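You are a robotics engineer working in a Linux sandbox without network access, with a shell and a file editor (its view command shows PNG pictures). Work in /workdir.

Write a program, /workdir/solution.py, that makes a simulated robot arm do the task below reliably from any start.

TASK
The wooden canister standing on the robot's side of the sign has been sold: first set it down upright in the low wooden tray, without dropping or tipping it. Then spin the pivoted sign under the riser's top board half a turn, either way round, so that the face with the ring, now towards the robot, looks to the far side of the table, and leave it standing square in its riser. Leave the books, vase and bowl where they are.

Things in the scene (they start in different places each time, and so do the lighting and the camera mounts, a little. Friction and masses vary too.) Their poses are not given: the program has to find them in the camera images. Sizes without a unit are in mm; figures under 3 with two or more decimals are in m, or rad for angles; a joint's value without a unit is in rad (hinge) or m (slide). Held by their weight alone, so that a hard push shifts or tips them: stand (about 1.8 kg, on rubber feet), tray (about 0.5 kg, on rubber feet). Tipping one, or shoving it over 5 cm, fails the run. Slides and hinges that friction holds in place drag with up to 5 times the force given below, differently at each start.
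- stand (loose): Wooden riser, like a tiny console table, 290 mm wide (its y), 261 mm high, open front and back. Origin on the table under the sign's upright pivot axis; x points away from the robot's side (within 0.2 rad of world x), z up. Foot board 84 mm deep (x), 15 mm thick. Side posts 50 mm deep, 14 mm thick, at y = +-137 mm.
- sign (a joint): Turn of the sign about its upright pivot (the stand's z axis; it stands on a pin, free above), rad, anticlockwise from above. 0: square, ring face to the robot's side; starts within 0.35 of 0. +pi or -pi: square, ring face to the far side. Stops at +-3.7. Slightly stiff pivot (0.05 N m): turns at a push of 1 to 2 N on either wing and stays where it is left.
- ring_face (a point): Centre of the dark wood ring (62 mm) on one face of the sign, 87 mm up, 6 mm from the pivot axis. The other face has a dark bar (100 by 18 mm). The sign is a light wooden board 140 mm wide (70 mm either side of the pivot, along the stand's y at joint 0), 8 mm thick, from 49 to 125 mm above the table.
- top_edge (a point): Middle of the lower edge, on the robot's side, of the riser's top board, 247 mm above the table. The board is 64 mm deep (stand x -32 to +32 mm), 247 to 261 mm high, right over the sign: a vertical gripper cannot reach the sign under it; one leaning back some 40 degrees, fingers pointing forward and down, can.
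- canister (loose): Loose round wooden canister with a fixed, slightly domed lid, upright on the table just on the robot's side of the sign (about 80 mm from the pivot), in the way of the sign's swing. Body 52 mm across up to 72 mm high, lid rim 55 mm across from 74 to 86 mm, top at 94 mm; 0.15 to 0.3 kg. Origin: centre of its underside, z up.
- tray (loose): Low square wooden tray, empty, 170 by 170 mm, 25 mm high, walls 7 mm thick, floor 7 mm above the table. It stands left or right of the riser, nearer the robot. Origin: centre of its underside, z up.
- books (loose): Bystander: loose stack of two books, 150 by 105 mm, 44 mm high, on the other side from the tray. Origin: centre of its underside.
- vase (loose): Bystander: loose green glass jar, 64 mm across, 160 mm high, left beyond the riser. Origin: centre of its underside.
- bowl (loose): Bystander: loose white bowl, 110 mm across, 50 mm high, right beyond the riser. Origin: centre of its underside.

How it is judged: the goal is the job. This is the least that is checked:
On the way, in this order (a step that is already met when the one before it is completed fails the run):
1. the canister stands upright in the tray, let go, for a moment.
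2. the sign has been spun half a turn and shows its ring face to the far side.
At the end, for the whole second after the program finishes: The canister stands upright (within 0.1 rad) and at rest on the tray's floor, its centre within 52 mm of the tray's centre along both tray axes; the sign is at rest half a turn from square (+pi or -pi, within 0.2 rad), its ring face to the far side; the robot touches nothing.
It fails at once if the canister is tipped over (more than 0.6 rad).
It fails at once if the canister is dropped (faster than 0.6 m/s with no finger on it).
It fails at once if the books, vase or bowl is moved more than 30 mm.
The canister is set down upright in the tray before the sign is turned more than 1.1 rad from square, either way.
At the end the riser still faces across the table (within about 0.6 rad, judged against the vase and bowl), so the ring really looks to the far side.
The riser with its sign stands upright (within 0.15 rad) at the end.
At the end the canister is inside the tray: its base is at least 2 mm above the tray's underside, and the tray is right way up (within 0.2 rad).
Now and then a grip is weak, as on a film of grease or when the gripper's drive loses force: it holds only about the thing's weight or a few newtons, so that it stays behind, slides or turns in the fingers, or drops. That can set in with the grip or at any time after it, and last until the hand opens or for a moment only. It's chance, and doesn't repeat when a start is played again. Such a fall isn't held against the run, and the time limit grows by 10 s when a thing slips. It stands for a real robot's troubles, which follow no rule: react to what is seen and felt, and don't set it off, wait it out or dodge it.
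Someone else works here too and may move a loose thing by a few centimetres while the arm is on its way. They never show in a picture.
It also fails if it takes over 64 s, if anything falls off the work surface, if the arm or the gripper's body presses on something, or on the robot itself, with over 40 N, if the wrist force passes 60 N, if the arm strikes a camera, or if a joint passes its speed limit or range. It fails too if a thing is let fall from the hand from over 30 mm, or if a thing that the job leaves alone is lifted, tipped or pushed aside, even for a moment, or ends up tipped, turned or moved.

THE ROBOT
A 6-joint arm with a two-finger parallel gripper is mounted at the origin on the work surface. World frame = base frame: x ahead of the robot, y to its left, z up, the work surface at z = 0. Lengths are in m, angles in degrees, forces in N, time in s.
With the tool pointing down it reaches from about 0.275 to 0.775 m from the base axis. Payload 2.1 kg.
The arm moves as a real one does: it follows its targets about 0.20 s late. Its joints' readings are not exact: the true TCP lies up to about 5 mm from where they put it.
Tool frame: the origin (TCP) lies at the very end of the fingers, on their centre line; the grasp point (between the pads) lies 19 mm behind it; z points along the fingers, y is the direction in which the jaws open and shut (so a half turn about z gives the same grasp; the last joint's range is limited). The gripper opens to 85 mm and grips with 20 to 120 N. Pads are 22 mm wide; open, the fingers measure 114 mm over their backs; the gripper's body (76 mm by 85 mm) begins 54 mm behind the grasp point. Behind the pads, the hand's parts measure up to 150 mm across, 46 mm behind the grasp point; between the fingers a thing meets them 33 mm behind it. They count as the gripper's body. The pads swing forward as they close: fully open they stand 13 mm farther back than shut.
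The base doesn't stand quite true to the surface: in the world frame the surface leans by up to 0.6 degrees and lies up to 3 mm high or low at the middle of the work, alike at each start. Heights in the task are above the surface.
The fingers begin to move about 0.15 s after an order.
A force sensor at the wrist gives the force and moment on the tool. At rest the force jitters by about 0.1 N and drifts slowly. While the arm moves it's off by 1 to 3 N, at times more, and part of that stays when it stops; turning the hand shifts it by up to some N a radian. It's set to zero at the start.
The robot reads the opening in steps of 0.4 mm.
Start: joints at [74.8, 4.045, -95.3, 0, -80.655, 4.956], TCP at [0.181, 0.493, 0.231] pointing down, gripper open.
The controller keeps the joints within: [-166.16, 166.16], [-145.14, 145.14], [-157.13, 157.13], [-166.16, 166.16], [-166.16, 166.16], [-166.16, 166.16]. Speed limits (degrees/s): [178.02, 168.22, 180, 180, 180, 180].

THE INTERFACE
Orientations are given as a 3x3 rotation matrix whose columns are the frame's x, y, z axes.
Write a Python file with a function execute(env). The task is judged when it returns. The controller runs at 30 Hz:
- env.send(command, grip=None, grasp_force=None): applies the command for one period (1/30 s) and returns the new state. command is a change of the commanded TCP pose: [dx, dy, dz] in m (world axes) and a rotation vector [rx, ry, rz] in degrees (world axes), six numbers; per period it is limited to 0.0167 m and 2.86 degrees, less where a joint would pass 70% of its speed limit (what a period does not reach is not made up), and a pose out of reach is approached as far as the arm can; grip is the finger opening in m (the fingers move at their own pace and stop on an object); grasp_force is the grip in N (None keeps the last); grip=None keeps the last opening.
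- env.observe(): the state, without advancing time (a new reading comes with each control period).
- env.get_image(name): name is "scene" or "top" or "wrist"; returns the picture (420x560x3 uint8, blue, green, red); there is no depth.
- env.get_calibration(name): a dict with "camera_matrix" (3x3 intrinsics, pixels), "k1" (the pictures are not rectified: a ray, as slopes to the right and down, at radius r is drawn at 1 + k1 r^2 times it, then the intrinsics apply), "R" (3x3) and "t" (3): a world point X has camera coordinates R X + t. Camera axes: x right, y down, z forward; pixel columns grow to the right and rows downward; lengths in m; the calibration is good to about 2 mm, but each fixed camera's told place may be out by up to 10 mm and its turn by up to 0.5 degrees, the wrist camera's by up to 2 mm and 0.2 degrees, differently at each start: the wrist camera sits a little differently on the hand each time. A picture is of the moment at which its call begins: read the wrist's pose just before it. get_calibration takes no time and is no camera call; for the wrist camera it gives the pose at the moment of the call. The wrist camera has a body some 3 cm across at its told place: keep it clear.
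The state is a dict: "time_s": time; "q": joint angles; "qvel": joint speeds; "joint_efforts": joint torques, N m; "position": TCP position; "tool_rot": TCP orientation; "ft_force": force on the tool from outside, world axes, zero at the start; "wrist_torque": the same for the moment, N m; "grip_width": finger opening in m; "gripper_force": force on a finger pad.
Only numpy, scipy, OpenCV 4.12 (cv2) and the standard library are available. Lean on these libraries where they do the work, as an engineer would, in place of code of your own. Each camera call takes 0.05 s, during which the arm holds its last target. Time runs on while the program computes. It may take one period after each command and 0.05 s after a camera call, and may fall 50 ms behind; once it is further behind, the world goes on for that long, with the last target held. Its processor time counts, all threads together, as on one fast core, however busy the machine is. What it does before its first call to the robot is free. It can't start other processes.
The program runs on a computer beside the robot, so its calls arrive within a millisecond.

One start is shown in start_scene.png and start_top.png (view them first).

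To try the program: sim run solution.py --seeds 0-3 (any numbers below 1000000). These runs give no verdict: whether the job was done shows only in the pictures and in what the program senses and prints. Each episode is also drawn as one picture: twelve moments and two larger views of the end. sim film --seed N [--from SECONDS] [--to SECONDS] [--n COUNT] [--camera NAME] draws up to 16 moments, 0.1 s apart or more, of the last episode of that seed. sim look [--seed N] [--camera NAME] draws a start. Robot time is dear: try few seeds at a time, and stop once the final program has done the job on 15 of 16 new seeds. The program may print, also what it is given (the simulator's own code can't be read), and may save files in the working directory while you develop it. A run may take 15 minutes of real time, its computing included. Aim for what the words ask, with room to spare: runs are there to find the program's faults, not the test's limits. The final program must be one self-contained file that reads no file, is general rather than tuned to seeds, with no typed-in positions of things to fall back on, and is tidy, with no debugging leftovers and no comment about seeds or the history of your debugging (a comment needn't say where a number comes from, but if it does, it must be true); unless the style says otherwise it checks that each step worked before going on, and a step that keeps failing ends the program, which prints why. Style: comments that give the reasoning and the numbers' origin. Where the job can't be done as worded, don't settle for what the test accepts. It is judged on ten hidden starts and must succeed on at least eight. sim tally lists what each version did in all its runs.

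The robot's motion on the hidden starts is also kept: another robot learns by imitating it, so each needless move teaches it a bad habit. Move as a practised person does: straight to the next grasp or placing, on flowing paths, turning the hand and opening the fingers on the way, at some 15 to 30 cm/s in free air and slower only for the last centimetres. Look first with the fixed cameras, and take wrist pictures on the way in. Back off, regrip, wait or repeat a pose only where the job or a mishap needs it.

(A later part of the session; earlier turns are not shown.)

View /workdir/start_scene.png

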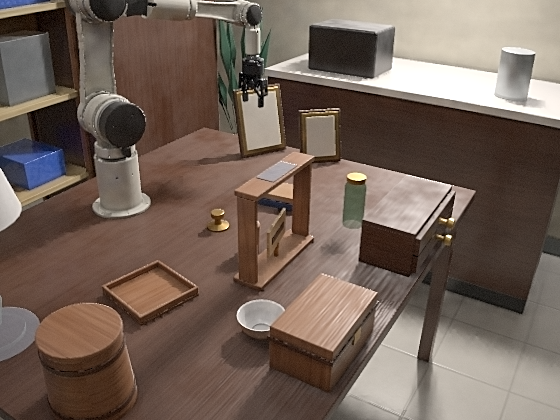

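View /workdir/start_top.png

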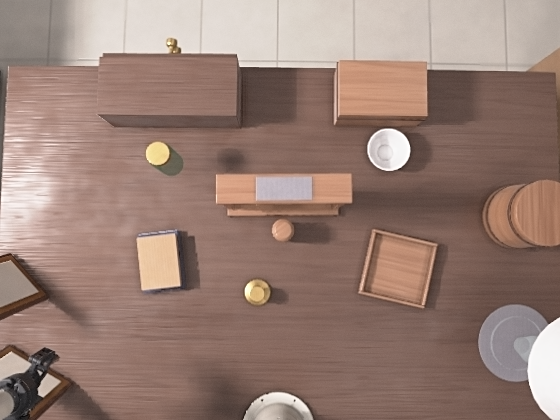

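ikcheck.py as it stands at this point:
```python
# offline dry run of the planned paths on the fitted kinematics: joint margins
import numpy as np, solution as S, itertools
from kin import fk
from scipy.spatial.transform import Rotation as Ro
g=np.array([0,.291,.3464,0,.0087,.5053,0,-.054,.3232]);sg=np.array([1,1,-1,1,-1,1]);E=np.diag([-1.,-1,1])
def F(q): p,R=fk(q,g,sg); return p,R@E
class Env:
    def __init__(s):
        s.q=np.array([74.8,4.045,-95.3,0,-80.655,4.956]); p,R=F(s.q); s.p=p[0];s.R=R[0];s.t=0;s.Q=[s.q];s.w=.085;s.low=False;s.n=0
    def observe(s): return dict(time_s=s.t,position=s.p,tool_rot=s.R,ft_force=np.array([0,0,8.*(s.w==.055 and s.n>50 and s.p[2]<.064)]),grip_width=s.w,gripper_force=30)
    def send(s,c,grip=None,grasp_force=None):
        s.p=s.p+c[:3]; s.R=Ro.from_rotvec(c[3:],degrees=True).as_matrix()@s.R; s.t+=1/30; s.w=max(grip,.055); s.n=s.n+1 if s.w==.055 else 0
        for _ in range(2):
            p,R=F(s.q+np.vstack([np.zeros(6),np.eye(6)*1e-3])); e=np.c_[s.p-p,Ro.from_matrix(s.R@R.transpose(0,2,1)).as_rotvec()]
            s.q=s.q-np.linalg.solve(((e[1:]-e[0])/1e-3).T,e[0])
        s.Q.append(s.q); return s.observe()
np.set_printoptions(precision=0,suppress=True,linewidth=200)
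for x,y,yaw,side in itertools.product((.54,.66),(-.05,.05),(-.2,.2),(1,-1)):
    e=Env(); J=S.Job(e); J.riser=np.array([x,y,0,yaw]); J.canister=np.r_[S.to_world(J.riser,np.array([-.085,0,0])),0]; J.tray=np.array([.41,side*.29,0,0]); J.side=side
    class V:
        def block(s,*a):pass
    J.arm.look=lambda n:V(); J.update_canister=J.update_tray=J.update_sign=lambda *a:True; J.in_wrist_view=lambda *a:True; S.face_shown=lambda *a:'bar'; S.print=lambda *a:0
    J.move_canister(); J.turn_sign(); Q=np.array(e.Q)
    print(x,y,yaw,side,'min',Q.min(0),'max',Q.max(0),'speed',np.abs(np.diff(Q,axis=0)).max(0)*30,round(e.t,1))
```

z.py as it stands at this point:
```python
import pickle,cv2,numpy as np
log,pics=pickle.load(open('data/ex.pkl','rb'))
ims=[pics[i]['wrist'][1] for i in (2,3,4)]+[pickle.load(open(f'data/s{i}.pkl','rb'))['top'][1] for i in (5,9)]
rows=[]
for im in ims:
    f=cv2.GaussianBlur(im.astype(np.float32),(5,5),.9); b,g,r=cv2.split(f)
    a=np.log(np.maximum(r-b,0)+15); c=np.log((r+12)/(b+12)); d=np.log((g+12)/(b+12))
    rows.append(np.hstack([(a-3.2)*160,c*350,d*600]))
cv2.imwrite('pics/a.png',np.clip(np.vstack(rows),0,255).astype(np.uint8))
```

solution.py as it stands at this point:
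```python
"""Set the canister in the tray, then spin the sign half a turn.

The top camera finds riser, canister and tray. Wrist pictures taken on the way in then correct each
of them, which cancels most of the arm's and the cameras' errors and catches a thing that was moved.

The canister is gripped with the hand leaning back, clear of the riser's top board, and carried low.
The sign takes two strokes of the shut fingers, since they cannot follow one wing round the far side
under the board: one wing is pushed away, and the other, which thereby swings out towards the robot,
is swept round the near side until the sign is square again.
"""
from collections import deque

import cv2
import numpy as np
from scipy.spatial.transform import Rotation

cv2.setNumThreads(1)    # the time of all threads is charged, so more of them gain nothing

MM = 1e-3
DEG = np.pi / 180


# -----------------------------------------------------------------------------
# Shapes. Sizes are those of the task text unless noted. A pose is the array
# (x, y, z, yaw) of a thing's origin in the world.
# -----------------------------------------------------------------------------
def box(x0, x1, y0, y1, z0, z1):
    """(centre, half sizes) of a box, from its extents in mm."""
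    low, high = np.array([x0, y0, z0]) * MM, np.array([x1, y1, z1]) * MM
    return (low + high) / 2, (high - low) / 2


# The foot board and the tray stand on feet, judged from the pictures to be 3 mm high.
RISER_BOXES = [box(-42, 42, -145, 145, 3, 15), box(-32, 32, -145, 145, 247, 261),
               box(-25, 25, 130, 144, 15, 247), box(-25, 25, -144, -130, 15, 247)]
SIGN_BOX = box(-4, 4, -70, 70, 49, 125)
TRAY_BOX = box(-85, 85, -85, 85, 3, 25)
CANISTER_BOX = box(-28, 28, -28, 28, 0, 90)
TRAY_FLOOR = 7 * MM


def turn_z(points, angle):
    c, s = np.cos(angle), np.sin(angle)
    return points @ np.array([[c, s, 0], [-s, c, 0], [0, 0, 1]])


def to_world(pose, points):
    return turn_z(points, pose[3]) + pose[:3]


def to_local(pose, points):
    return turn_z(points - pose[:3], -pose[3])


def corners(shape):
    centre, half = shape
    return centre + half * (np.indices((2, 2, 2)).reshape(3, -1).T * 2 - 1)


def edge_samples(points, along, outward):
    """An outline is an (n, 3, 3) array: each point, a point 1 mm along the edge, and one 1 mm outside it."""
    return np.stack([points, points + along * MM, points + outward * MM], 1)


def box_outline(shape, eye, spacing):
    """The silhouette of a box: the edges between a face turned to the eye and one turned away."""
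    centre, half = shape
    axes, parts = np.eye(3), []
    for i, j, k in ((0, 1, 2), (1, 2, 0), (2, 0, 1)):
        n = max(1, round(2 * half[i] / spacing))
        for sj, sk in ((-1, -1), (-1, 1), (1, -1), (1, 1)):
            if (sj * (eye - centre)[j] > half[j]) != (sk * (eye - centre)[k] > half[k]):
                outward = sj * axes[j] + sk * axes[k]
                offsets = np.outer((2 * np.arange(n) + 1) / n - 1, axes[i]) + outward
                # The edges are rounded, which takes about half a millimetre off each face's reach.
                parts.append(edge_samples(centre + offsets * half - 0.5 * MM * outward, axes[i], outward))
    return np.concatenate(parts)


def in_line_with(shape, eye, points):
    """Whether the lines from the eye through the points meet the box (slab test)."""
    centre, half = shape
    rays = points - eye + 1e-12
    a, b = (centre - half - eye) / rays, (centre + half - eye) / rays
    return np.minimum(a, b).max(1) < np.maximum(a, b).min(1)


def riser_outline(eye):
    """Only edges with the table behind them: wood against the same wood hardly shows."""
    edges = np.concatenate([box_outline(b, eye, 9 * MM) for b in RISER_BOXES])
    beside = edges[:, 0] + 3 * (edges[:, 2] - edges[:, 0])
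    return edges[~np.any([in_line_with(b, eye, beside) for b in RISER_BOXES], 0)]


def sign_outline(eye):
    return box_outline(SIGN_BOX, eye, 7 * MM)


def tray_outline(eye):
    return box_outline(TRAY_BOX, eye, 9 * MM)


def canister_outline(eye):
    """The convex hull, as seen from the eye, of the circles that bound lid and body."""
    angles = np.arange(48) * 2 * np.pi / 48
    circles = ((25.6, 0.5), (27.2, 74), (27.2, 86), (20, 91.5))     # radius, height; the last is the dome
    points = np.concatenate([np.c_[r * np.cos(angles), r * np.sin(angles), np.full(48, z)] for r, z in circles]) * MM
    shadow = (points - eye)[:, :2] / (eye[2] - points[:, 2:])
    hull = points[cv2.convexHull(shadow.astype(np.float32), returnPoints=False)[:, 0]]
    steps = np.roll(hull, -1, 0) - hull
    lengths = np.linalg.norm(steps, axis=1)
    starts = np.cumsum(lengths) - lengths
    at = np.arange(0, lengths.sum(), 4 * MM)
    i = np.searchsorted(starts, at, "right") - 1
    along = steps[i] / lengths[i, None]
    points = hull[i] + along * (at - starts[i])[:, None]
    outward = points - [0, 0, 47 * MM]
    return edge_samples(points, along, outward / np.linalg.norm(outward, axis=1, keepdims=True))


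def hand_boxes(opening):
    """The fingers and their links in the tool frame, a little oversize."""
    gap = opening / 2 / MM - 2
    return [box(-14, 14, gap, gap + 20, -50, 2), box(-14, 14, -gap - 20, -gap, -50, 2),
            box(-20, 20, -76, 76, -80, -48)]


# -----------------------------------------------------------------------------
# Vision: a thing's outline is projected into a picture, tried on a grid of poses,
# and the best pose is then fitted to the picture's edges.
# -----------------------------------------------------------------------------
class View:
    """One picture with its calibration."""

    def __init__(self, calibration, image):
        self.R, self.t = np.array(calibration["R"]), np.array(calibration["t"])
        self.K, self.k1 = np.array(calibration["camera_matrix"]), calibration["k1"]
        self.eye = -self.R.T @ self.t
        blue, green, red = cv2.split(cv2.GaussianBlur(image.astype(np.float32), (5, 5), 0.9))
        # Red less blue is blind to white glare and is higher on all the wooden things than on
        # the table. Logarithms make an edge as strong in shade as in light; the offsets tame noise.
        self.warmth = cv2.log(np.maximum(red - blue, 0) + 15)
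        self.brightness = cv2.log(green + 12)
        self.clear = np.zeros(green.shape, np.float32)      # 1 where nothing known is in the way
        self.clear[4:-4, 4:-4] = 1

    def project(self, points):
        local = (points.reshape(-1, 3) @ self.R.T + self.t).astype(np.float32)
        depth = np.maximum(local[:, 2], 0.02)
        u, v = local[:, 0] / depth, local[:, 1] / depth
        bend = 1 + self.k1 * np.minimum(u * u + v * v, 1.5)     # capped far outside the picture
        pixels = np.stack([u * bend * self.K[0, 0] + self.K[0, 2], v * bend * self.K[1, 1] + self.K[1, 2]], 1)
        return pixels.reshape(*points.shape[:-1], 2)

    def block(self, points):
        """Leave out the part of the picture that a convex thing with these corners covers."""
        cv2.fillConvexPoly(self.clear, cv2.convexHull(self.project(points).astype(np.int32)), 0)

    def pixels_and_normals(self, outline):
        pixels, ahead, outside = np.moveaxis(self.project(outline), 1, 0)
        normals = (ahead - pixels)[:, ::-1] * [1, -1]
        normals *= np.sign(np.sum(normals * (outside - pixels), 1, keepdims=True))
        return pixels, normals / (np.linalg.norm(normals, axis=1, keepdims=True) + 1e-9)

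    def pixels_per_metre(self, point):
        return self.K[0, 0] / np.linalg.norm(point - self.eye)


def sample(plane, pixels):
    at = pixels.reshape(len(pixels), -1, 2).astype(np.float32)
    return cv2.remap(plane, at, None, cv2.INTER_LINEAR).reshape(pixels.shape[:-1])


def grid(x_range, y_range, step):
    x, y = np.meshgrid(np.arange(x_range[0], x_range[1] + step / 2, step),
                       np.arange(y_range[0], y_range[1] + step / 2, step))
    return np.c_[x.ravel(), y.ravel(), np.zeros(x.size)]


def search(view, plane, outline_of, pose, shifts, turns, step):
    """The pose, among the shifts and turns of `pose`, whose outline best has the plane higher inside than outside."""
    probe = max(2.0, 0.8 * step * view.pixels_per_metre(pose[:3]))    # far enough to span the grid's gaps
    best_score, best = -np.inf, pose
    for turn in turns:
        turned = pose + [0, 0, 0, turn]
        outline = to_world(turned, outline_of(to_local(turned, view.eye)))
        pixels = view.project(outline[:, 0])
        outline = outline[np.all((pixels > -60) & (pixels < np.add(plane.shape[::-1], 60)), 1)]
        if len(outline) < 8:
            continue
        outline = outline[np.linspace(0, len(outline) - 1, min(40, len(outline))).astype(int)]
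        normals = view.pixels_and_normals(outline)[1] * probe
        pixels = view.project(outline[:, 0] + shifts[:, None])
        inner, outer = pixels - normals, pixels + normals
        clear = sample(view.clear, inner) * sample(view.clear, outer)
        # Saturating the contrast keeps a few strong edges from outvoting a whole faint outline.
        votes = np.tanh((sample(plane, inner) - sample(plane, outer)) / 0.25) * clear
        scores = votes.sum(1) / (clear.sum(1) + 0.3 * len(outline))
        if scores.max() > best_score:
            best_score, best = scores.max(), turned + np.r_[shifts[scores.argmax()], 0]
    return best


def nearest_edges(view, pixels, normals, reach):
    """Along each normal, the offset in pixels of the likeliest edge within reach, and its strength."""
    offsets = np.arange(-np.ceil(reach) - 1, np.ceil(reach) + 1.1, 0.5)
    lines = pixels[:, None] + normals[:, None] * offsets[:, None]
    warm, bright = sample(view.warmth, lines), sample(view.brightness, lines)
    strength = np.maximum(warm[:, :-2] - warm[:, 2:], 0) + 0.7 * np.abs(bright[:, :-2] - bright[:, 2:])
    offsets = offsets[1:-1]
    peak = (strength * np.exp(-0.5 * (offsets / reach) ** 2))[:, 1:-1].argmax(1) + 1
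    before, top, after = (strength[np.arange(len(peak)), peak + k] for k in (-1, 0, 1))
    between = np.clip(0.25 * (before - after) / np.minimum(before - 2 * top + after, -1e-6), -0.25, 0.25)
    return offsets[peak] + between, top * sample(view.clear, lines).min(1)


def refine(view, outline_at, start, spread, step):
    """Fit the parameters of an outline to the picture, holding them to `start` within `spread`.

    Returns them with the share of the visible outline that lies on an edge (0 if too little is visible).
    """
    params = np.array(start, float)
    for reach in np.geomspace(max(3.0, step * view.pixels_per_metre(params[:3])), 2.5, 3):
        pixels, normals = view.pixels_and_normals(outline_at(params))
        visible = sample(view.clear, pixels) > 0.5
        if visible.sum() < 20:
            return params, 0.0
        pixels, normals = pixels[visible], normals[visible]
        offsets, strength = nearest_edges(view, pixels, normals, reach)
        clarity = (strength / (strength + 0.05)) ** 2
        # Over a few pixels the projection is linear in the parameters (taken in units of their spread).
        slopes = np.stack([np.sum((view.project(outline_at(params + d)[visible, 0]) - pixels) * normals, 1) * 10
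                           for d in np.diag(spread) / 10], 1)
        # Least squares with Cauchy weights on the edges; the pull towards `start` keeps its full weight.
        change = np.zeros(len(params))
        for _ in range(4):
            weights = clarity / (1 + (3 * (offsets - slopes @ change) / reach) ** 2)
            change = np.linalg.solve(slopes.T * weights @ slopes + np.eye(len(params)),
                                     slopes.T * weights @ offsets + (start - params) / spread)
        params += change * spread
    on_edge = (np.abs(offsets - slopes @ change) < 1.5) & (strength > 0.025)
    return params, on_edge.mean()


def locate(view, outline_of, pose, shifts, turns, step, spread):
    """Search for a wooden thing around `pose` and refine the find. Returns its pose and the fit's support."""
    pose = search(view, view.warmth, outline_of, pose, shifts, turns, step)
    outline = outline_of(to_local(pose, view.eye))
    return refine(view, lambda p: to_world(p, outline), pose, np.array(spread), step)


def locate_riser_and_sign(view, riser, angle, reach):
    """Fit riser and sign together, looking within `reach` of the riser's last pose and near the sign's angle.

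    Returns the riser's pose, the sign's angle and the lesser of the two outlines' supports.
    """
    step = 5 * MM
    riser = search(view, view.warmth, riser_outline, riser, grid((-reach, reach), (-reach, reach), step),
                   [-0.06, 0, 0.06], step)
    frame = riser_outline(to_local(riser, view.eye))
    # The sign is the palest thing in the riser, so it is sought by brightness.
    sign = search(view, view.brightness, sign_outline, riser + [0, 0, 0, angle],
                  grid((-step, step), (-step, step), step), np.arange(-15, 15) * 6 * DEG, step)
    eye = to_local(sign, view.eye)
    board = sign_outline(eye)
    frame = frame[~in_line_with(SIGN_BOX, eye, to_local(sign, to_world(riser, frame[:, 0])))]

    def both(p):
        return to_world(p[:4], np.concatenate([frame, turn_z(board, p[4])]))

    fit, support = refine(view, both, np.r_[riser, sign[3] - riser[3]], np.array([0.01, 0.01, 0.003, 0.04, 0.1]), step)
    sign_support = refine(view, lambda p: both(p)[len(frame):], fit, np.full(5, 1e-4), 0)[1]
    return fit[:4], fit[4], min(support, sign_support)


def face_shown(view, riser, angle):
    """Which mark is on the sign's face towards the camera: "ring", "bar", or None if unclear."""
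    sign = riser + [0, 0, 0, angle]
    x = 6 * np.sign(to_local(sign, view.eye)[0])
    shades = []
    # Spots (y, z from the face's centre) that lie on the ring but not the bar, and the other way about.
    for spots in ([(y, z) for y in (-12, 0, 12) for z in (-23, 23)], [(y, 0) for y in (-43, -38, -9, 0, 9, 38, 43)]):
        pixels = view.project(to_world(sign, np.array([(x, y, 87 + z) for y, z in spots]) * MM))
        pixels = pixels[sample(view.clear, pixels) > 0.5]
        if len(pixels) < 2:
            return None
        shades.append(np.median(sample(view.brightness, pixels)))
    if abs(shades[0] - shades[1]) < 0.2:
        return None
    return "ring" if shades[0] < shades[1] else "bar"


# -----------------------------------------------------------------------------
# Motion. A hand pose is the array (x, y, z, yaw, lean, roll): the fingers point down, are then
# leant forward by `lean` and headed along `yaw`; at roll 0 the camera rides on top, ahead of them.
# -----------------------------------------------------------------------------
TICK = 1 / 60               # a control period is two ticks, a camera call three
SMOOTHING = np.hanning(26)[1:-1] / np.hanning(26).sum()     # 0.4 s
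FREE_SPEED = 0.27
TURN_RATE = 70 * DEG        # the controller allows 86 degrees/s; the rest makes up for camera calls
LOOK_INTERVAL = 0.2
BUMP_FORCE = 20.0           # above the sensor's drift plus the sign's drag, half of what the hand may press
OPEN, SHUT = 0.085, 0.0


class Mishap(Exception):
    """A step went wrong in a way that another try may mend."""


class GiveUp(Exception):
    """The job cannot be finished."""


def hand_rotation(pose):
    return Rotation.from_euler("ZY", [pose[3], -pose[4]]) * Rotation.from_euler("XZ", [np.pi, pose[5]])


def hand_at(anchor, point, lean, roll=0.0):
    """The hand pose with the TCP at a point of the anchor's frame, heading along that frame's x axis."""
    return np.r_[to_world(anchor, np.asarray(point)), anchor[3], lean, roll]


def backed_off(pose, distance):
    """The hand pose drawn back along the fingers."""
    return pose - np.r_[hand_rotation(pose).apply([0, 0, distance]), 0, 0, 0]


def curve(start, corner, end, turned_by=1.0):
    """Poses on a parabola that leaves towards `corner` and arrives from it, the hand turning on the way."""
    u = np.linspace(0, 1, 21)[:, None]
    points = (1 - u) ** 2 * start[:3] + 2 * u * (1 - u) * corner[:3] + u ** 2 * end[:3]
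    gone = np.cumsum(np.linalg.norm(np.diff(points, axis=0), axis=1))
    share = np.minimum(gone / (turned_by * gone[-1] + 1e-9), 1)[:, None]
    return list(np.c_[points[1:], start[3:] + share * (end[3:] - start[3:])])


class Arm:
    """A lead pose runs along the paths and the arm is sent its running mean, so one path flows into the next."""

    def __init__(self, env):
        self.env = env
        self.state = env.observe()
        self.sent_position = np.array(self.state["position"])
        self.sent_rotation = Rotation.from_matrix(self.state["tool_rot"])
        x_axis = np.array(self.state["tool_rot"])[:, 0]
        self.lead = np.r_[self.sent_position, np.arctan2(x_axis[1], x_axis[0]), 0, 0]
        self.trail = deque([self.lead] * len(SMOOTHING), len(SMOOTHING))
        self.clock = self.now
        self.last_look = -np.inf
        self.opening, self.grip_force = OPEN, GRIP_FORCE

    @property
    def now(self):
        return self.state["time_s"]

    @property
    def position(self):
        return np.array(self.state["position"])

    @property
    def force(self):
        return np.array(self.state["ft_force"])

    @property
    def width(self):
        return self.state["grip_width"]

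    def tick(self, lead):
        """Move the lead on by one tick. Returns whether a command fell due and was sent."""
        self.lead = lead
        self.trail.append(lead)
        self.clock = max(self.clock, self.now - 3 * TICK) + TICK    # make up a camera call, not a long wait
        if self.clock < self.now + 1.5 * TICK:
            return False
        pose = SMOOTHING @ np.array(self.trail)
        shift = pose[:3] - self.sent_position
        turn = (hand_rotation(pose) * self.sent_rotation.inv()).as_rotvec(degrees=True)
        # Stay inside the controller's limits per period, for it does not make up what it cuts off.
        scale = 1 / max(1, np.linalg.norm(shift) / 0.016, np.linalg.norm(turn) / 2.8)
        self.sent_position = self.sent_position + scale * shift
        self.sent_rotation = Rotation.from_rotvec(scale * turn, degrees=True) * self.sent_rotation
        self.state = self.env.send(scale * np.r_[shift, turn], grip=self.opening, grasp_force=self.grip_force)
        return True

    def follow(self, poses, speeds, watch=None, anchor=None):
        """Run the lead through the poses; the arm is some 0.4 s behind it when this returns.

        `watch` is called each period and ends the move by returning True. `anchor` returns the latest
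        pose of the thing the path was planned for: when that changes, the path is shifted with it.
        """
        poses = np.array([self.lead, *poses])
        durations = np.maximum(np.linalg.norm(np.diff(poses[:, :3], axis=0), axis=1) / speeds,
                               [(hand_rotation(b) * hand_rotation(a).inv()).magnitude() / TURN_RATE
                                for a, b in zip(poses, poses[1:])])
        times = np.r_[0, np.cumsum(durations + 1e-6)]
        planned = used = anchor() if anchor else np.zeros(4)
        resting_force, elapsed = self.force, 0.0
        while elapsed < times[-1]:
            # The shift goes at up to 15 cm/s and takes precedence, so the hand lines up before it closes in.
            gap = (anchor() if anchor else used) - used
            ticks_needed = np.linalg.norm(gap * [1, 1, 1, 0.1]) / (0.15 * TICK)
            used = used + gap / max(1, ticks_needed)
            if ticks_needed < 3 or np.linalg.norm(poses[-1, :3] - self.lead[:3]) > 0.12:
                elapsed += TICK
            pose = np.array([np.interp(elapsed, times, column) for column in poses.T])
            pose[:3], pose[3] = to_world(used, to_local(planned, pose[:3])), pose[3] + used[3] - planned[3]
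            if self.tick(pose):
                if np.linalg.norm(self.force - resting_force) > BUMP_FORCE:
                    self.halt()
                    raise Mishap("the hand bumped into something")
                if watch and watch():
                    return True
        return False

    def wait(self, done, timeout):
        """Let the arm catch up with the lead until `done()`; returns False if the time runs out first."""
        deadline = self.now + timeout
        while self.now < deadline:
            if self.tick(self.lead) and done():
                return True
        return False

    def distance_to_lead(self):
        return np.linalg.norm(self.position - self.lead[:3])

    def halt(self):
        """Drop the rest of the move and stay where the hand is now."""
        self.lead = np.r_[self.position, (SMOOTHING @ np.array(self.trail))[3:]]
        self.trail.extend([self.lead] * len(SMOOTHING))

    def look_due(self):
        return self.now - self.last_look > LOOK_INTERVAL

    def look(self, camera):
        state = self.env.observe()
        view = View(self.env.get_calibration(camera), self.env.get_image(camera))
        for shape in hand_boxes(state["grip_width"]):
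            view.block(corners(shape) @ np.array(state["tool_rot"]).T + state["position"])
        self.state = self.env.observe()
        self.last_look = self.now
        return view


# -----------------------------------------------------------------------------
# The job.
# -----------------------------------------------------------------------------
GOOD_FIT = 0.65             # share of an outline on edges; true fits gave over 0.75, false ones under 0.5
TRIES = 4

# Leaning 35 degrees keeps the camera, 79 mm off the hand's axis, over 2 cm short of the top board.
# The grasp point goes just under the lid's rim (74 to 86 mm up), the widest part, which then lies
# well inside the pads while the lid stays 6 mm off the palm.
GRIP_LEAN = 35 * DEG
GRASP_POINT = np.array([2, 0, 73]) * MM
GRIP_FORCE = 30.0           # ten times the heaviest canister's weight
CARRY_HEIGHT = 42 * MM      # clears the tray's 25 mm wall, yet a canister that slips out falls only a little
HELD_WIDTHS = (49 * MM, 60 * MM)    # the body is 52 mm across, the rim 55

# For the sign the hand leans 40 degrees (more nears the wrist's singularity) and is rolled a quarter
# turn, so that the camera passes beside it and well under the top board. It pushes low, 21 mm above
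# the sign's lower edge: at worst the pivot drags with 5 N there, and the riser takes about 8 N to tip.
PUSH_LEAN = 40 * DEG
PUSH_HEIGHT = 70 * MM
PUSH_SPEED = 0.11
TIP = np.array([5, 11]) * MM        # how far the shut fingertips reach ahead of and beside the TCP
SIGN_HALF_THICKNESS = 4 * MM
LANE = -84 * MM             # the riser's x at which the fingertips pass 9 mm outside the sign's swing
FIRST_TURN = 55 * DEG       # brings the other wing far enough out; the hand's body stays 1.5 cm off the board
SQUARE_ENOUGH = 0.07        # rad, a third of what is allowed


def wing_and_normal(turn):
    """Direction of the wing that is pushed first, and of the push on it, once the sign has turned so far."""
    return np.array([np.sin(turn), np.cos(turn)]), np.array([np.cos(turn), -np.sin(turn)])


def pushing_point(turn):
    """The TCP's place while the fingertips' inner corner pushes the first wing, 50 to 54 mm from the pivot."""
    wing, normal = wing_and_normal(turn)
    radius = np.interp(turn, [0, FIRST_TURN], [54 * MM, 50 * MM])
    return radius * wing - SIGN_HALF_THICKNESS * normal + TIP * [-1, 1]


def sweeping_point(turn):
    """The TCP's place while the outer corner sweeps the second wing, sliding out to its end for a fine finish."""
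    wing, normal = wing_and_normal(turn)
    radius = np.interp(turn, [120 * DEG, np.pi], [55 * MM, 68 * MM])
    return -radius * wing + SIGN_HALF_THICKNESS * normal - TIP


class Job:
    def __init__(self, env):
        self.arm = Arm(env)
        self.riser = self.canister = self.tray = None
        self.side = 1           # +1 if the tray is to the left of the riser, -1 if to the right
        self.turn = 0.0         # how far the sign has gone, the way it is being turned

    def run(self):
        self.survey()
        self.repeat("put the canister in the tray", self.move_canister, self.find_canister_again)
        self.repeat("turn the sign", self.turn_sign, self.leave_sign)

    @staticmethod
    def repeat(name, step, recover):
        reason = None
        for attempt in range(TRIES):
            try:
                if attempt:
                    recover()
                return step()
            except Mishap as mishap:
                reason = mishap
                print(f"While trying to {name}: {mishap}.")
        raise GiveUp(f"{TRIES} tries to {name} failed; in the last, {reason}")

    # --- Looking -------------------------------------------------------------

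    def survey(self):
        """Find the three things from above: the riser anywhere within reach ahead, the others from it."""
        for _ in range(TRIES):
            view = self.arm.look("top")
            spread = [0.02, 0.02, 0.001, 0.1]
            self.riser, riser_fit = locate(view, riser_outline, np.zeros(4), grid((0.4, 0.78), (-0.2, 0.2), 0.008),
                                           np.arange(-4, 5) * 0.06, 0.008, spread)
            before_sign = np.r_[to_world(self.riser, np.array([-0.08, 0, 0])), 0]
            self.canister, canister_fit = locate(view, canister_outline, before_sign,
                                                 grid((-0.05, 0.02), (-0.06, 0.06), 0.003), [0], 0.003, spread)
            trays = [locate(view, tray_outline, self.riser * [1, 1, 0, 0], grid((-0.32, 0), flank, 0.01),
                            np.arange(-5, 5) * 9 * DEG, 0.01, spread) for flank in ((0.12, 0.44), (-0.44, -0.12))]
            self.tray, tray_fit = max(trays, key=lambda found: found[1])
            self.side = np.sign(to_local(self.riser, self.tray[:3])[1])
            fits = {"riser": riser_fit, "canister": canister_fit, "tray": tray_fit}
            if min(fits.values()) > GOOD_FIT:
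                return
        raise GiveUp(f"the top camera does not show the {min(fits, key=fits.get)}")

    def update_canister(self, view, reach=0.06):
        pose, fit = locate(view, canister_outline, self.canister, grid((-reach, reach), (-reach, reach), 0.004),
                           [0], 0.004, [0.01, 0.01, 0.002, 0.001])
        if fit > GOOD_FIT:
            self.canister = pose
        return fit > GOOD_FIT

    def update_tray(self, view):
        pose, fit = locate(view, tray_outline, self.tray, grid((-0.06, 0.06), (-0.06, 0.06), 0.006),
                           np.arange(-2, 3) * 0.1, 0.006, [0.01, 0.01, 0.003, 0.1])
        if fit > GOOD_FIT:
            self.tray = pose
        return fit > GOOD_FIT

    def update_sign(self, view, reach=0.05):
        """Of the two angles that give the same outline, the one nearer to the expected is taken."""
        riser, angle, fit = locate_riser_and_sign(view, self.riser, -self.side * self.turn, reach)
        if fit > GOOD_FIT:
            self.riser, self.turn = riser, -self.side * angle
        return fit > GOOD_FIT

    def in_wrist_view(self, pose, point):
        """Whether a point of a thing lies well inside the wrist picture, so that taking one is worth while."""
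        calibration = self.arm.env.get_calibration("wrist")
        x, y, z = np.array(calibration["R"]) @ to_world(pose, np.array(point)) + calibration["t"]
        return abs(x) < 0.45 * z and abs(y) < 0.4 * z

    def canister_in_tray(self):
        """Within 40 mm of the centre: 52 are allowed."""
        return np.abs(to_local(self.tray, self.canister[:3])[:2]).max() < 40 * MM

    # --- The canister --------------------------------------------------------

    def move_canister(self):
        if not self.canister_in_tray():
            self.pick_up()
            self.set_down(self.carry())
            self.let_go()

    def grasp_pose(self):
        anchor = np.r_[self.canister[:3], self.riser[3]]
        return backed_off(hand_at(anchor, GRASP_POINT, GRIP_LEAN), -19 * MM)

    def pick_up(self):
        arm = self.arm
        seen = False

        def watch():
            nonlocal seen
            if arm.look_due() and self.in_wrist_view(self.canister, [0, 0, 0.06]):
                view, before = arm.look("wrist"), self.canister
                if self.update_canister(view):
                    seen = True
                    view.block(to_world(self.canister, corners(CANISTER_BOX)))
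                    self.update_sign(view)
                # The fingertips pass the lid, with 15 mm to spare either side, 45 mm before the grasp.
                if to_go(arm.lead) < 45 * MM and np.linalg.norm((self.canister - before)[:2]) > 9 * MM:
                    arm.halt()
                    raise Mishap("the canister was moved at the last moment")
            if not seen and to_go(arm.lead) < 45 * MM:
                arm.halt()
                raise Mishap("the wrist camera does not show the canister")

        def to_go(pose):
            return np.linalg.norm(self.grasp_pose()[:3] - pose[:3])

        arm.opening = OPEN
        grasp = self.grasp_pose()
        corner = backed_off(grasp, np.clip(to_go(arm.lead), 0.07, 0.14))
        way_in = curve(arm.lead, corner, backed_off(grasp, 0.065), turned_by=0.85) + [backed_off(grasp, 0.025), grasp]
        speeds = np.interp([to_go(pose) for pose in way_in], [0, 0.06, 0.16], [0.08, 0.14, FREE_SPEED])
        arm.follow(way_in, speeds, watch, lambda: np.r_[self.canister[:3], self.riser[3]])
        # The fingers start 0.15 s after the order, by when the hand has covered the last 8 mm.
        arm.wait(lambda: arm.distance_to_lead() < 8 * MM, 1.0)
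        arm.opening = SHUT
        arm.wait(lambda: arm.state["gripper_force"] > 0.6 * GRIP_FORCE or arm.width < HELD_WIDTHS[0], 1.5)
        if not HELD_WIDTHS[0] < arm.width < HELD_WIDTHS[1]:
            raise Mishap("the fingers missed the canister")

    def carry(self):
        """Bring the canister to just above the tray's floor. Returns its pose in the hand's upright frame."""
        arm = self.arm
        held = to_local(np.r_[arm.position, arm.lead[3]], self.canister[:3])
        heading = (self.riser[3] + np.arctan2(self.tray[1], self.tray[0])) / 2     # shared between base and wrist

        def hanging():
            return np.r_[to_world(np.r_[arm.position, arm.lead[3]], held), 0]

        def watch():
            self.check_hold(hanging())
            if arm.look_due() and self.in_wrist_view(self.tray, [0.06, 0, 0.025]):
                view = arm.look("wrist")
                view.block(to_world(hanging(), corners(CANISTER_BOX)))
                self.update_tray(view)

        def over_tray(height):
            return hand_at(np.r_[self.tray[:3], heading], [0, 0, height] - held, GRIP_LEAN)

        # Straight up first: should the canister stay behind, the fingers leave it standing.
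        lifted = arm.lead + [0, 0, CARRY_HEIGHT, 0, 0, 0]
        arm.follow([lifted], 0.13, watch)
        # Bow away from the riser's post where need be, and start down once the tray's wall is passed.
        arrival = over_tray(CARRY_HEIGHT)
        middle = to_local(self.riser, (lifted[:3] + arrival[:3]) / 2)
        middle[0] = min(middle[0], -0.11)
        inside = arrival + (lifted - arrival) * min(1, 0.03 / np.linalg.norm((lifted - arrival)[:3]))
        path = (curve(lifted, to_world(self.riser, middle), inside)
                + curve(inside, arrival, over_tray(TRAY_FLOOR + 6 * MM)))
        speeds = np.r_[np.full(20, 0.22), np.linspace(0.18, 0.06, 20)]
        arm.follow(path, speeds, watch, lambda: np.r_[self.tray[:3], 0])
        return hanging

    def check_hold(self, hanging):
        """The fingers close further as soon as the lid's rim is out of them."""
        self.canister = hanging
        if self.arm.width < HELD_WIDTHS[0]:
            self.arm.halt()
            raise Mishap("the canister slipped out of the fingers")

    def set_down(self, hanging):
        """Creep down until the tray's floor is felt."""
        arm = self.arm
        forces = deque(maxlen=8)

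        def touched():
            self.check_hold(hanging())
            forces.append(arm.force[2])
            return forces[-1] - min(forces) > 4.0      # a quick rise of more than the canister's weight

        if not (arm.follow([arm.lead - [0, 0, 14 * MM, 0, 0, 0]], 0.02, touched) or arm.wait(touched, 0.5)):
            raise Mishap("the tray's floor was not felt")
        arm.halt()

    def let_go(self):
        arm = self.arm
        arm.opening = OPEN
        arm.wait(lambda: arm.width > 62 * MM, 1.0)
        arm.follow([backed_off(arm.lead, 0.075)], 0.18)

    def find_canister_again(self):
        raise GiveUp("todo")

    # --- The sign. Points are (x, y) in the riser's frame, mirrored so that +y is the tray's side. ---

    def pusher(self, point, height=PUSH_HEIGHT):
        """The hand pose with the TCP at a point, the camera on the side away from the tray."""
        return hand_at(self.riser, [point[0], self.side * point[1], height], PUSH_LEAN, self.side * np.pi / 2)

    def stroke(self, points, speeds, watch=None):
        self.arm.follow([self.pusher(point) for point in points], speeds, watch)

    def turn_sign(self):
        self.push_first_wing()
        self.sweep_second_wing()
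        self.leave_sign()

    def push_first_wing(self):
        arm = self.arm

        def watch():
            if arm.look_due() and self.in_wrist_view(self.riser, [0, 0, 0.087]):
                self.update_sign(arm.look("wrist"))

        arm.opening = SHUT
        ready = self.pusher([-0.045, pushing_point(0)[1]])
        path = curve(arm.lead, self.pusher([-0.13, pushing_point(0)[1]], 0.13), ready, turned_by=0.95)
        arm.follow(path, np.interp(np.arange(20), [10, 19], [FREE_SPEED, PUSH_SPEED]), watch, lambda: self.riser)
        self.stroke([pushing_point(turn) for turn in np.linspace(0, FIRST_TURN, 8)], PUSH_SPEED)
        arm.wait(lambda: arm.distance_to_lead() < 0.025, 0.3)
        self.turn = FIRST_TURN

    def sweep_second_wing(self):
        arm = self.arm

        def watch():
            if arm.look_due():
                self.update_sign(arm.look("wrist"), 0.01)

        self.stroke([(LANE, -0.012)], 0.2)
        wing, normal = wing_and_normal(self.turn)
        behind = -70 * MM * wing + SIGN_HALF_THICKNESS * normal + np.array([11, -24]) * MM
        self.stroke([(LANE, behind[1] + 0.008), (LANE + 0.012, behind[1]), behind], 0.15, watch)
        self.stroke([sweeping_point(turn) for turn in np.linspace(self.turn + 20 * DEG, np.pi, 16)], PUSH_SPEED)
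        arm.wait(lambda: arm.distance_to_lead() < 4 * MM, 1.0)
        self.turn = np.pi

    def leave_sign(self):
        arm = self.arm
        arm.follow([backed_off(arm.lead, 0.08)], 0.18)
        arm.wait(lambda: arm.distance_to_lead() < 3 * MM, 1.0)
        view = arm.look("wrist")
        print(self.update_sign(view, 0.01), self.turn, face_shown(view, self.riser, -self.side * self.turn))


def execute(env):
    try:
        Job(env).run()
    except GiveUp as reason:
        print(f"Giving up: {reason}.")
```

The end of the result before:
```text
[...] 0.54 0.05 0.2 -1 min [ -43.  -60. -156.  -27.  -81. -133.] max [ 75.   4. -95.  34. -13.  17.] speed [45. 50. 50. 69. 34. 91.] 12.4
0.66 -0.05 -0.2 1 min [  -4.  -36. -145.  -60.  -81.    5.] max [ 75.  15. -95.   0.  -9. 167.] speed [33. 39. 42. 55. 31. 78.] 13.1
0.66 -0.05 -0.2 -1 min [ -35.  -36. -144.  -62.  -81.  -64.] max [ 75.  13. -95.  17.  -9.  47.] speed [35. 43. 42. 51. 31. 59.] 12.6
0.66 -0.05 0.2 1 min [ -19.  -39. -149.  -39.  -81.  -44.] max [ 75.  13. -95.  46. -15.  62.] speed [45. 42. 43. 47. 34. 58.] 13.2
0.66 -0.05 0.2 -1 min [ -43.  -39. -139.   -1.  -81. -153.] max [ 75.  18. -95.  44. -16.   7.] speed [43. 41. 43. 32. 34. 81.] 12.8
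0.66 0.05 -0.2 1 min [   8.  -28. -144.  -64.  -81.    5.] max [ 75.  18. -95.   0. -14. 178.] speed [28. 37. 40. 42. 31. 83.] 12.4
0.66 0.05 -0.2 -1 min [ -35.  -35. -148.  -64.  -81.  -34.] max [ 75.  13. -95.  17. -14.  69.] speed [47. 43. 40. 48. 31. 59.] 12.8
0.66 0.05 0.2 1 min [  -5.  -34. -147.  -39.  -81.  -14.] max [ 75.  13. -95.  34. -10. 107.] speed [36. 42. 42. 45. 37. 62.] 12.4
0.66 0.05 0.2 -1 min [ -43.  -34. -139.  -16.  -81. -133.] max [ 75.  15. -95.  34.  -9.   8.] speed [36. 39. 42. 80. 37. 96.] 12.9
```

```bash
cd /workdir; python3 - <<'E'
s=open('solution.py').read()
def rep(a,b):
    global s
    assert a in s,a
    s=s.replace(a,b)
rep('''def hand_at(anchor, point, lean, roll=0.0):
    """The hand pose with the TCP at a point of the anchor's frame, heading along that frame's x axis."""
    return np.r_[to_world(anchor, np.asarray(point)), anchor[3], lean, roll]
''','''def easy_heading(point):
    """The heading at which the arm reaches a point without twisting its wrist (the hand is 45 mm off its plane)."""
    return np.arctan2(point[1], point[0]) + np.arcsin(0.045 / np.hypot(point[0], point[1]))
''')
rep('''    def grasp_pose(self):
        anchor = np.r_[self.canister[:3], self.riser[3]]
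        return backed_off(hand_at(anchor, GRASP_POINT, GRIP_LEAN), -19 * MM)
''','''    def heading_at(self, point):
        """The easy heading, but near the riser no more than 12 degrees from square to it, for the camera's sake."""
        leeway = np.interp(abs(to_local(self.riser, point)[1]), [0.1, 0.25], [12 * DEG, 20 * DEG])
        return np.clip(easy_heading(point), self.riser[3] - leeway, self.riser[3] + leeway)

    def grasp_pose(self):
        heading = self.heading_at(self.canister[:3])
        return backed_off(np.r_[self.canister[:3] + turn_z(GRASP_POINT, heading), heading, GRIP_LEAN, 0], -19 * MM)
''')
rep("lambda: np.r_[self.canister[:3], self.riser[3]])","lambda: np.r_[self.canister[:3], 0])")
rep("(self.riser[3] + np.arctan2(self.tray[1], self.tray[0])) / 2     # shared between base and wrist","self.heading_at(self.tray[:3])")
rep("hand_at(np.r_[self.tray[:3], heading], [0, 0, height] - held, GRIP_LEAN)","np.r_[self.tray[:3] + turn_z([0, 0, height] - held, heading), heading, GRIP_LEAN, 0]")
rep("""        return hand_at(self.riser, [point[0], self.side * point[1], height], PUSH_LEAN, self.side * np.pi / 2)
""","""        place = to_world(self.riser, np.array([point[0], self.side * point[1], height]))
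        return np.r_[place, self.heading_at(self.riser[:3]), PUSH_LEAN, self.side * np.pi / 2]
""")
rep('''def pushing_point(turn):''','''def pushing_point(turn, skew):''')
rep("+ TIP * [-1, 1]","- tip_corner(-1, skew)")
rep('''def sweeping_point(turn):''','''def sweeping_point(turn, skew):''')
rep("* normal - TIP\n","* normal - tip_corner(1, skew)\n")
rep('''def pushing_point(''','''def tip_corner(side, skew):
    """From the TCP to a leading corner of the fingertips, the hand heading `skew` off the riser's x axis."""
    return turn_z(np.r_[TIP * [1, side], 0], skew)[:2]


def pushing_point(''')
rep("pushing_point(0)[1]","pushing_point(0, self.skew)[1]");rep("pushing_point(turn) for","pushing_point(turn, self.skew) for");rep("sweeping_point(turn) for","sweeping_point(turn, self.skew) for")
rep('''    def stroke(self''','''    @property
    def skew(self):
        return self.side * (self.heading_at(self.riser[:3]) - self.riser[3])

    def stroke(self''')
rep("[-0.13, pushing_point(0, self.skew)[1]], 0.13)","[-0.105, pushing_point(0, self.skew)[1]], 0.125)")
rep("0.07, 0.14))","0.07, 0.125))")
open('solution.py','w').write(s)
E
sed -i 's/(.54,.66)/(.55,.66)/' ikcheck.py; python3 ikcheck.py
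```

```text
0.55 -0.05 -0.2 1 min [ -13.  -60. -156.  -50.  -81.    3.] max [ 75.   4. -95.  25.  -9. 135.] speed [47. 47. 49. 69. 36. 92.] 12.4
0.55 -0.05 -0.2 -1 min [ -30.  -60. -156.  -38.  -81. -125.] max [ 75.   4. -95.  27. -12.  24.] speed [ 47.  47.  49.  66.  36. 115.] 12.4
0.55 -0.05 0.2 1 min [ -17.  -62. -156.  -35.  -81.   -8.] max [ 75.   4. -95.  32.  -9. 132.] speed [47. 50. 49. 70. 38. 88.] 13.1
0.55 -0.05 0.2 -1 min [ -47.  -62. -156.  -27.  -81. -129.] max [ 75.   4. -95.  39. -13.  20.] speed [47. 48. 49. 69. 38. 90.] 12.0
0.55 0.05 -0.2 1 min [   8.  -48. -156.  -60.  -81.    5.] max [ 75.   4. -95.   0. -12. 166.] speed [40. 47. 50. 56. 33. 88.] 11.6
0.55 0.05 -0.2 -1 min [ -30.  -48. -155.  -59.  -81.  -75.] max [ 75.   4. -95.   1.  -9.  48.] speed [40. 50. 50. 58. 37. 71.] 12.6
0.55 0.05 0.2 1 min [  -5.  -56. -155.  -35.  -81.    0.] max [ 75.   4. -95.  29.  -9. 132.] speed [ 44.  48.  50.  64.  35. 102.] 12.1
0.55 0.05 0.2 -1 min [ -45.  -56. -155.  -33.  -81. -127.] max [ 75.   4. -95.  37. -13.  20.] speed [44. 47. 50. 69. 32. 89.] 12.4
0.66 -0.05 -0.2 1 min [  -9.  -36. -145.  -50.  -81.    2.] max [ 75.  14. -95.  23.  -9. 130.] speed [42. 39. 42. 69. 36. 86.] 12.9
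0.66 -0.05 -0.2 -1 min [ -30.  -36. -145.  -40.  -81. -118.] max [ 75.  14. -95.  22.  -9.  20.] speed [ 35.  44.  42.  78.  36. 111.] 12.9
0.66 -0.05 0.2 1 min [ -12.  -38. -147.  -30.  -81.   -6.] max [ 75.  12. -95.  28.  -9. 125.] speed [37. 45. 42. 58. 37. 93.] 13.4
0.66 -0.05 0.2 -1 min [ -47.  -38. -142.  -29.  -81. -122.] max [ 75.  15. -95.  39.  -9.  14.] speed [37. 40. 42. 84. 37. 99.] 12.5
0.66 0.05 -0.2 1 min [   5.  -29. -141.  -56.  -81.    5.] max [ 75.  15. -95.   0.  -9. 159.] speed [35. 37. 41. 69. 32. 81.] 12.1
0.66 0.05 -0.2 -1 min [ -30.  -33. -147.  -60.  -81.  -77.] max [ 75.  12. -95.   1.  -9.  42.] speed [30. 44. 41. 69. 33. 79.] 13.0
0.66 0.05 0.2 1 min [  -3.  -33. -147.  -32.  -81.    0.] max [ 75.  13. -95.  27.  -9. 127.] speed [ 33.  45.  42.  58.  37. 103.] 12.6
0.66 0.05 0.2 -1 min [ -45.  -33. -140.  -34.  -81. -121.] max [ 75.  15. -95.  37.  -9.  17.] speed [38. 38. 42. 85. 37. 99.] 12.8
```

```bash
cd /workdir; sed -i 's/\[12 \* DEG, 20 \* DEG\]/[16 * DEG, 35 * DEG]/; s/no more than 12 degrees/no more than 16 degrees/' solution.py
sed -i 's/s.Q.append(s.q);/s.Q.append(s.q); s.P=getattr(s,"P",[s.p])+[s.p];/; s/,round(e.t,1))/,round(e.t,1),Q[:,2].argmin()\/30,e.P[Q[:,2].argmin()]*1000,Q[:,5].argmax()\/30)/' ikcheck.py; python3 ikcheck.py
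```

```text
0.55 -0.05 -0.2 1 min [ -13.  -60. -156.  -39.  -81.    0.] max [ 75.   4. -95.  25.  -9. 134.] speed [47. 47. 49. 69. 36. 92.] 12.6 2.1 [393.  34. 149.] 8.6
0.55 -0.05 -0.2 -1 min [ -30.  -60. -156.  -38.  -81. -125.] max [ 75.   4. -95.  27. -12.  22.] speed [ 47.  47.  49.  66.  36. 115.] 12.4 2.1 [393.  34. 149.] 2.0
0.55 -0.05 0.2 1 min [ -17.  -61. -156.  -35.  -81.   -0.] max [ 75.   4. -95.  32.  -9. 132.] speed [ 47.  50.  49.  70.  38. 104.] 13.2 2.1666666666666665 [390.  12. 150.] 9.466666666666667
0.55 -0.05 0.2 -1 min [ -39.  -61. -156.  -27.  -81. -129.] max [ 75.   4. -95.  30. -13.  23.] speed [47. 48. 49. 69. 38. 91.] 12.2 2.1666666666666665 [390.  12. 150.] 2.1
0.55 0.05 -0.2 1 min [   5.  -50. -155.  -54.  -81.    5.] max [ 75.   4. -95.   0. -10. 156.] speed [41. 48. 50. 66. 33. 97.] 11.7 9.233333333333333 [460.  29.  70.] 7.7
0.55 0.05 -0.2 -1 min [ -30.  -50. -155.  -55.  -81.  -98.] max [ 75.   4. -95.   6. -10.  40.] speed [41. 49. 50. 76. 35. 91.] 12.7 7.8 [430. -81. 114.] 1.8333333333333333
0.55 0.05 0.2 1 min [  -5.  -56. -155.  -35.  -81.    0.] max [ 75.   4. -95.  29.  -9. 132.] speed [ 44.  48.  50.  64.  35. 118.] 12.3 1.9666666666666666 [397.  81. 147.] 8.4
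0.55 0.05 0.2 -1 min [ -35.  -56. -155.  -33.  -81. -127.] max [ 75.   4. -95.  28. -13.  20.] speed [44. 47. 50. 69. 32. 97.] 12.6 1.9666666666666666 [397.  81. 147.] 1.8666666666666667
0.66 -0.05 -0.2 1 min [  -9.  -37. -147.  -39.  -81.    0.] max [ 75.  14. -95.  23.  -9. 130.] speed [35. 42. 42. 69. 36. 86.] 13.1 7.3 [400. 252. 125.] 8.933333333333334
0.66 -0.05 -0.2 -1 min [ -30.  -37. -145.  -40.  -81. -118.] max [ 75.  14. -95.  22.  -9.  18.] speed [ 35.  44.  42.  78.  36. 111.] 12.9 7.0 [ 395. -260.  125.] 2.2333333333333334
0.66 -0.05 0.2 1 min [ -12.  -38. -146.  -30.  -81.   -4.] max [ 75.  12. -95.  28.  -9. 125.] speed [ 36.  44.  42.  62.  36. 114.] 13.5 7.766666666666667 [422. 207. 124.] 9.633333333333333
0.66 -0.05 0.2 -1 min [ -41.  -38. -142.  -29.  -81. -122.] max [ 75.  15. -95.  30.  -9.  18.] speed [36. 39. 42. 84. 36. 99.] 12.6 2.2 [467.  38. 157.] 2.3333333333333335
0.66 0.05 -0.2 1 min [   4.  -30. -145.  -48.  -81.    5.] max [ 75.  15. -95.   3.  -9. 147.] speed [32. 39. 41. 82. 35. 95.] 12.2 6.533333333333333 [388. 275. 123.] 8.1
0.66 0.05 -0.2 -1 min [ -30.  -33. -146.  -53.  -81. -100.] max [ 75.  12. -95.   8.  -9.  32.] speed [30. 44. 41. 78. 35. 89.] 13.1 7.466666666666667 [ 428. -197.  124.] 2.033333333333333
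0.66 0.05 0.2 1 min [  -3.  -33. -145.  -32.  -81.   -3.] max [ 75.  13. -95.  27.  -9. 127.] speed [ 33.  44.  42.  67.  37. 124.] 12.7 6.8 [394. 259. 124.] 8.6
0.66 0.05 0.2 -1 min [ -35.  -33. -143.  -34.  -81. -121.] max [ 75.  15. -95.  24.  -9.  17.] speed [33. 43. 42. 85. 37. 99.] 13.0 7.2 [ 407. -243.  125.] 2.1
```

```bash
cd /workdir; python3 - <<'E'
s=open('solution.py').read()
a='''        way_in = curve(arm.lead, corner, backed_off(grasp, 0.065), turned_by=0.85) + [backed_off(grasp, 0.025), grasp]
'''
assert a in s
s=s.replace(a,'''        # The last of the lean comes late: this near the base, all of it would fold the elbow to its limit.
        lined_up = backed_off(grasp, 0.065) - [0, 0, 0, 0, 6 * DEG, 0]
        way_in = curve(arm.lead, corner, lined_up, turned_by=0.9) + [backed_off(grasp, 0.025), grasp]
''')
open('solution.py','w').write(s)
E
cat > show.py <<'E'
import pickle,sys,numpy as np,cv2,solution as S
np.set_printoptions(precision=4,suppress=True,linewidth=200)
log,pics,ev,end=pickle.load(open(sys.argv[1],'rb'))
ims=[cv2.resize(p[2],None,fx=1,fy=1) for p in pics]
def draw(i,outl,pose,col):
    v=S.View(pics[i][1],pics[i][2])
    for p in v.project(S.to_world(pose,outl(S.to_local(pose,v.eye)))[:,0]):
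        if abs(p).max()<2000: cv2.circle(ims[i],(int(p[0]+.5),int(p[1]+.5)),1,col,-1)
for i,n,r in ev:
    print(i,round(pics[i][3]['time_s'],2),n,*([np.round(x,4) for x in r] if isinstance(r,tuple) else [r]))
    if n.endswith('outline'): draw(i,getattr(S,n),r[0],(255,0,0) if r[1]>.65 else (0,0,255))
    if n=='locate_riser_and_sign':
        c=(0,255,0) if r[2]>.65 else (0,0,255); draw(i,S.riser_outline,r[0],c); draw(i,S.sign_outline,r[0]+[0,0,0,r[1]],c)
for i,im in enumerate(ims): cv2.putText(im,'%d %.1f'%(i,pics[i][3]['time_s']),(5,20),0,.7,(0,255,255),2)
ims+=[end['top'][1],end['scene'][1]]
while len(ims)%4: ims.append(ims[0]*0)
cv2.imwrite('pics/a.png',np.vstack([np.hstack(ims[i:i+4]) for i in range(0,len(ims),4)]))
Q=np.array([l[0]['q'] for l in log]);print(Q.min(0),Q.max(0))
if len(sys.argv)>2:
  t0,t1=map(float,sys.argv[2:4]); pp=None
  for s,c,g in log:
    if pp is not None and t0<s['time_s']<t1: print('%.2f'%s['time_s'],np.round(s['position']*1000,1),'v%4.0f'%(np.linalg.norm(s['position']-pp['position'])/(s['time_s']-pp['time_s'])*1000),np.round(c[:3]*1000,1),np.round(s['ft_force'],1),round(s['grip_width']*1000,1),round(s['gripper_force'],1))
    pp=s
E
cat solution.py wrap.py > dev.py; sim run dev.py --seeds 6
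```

```text
seed 6: ran (2.07 s, 0.47 s of it while the program computed)
  peaks (forces smoothed over 0.04 s; joint_speed as a share of its limit): {'wrist_N': 0.03, 'joint_speed': 0.0}
  printed:
    Giving up: the top camera does not show the riser.
    /workdir/runs/225.pkl
1 run
```

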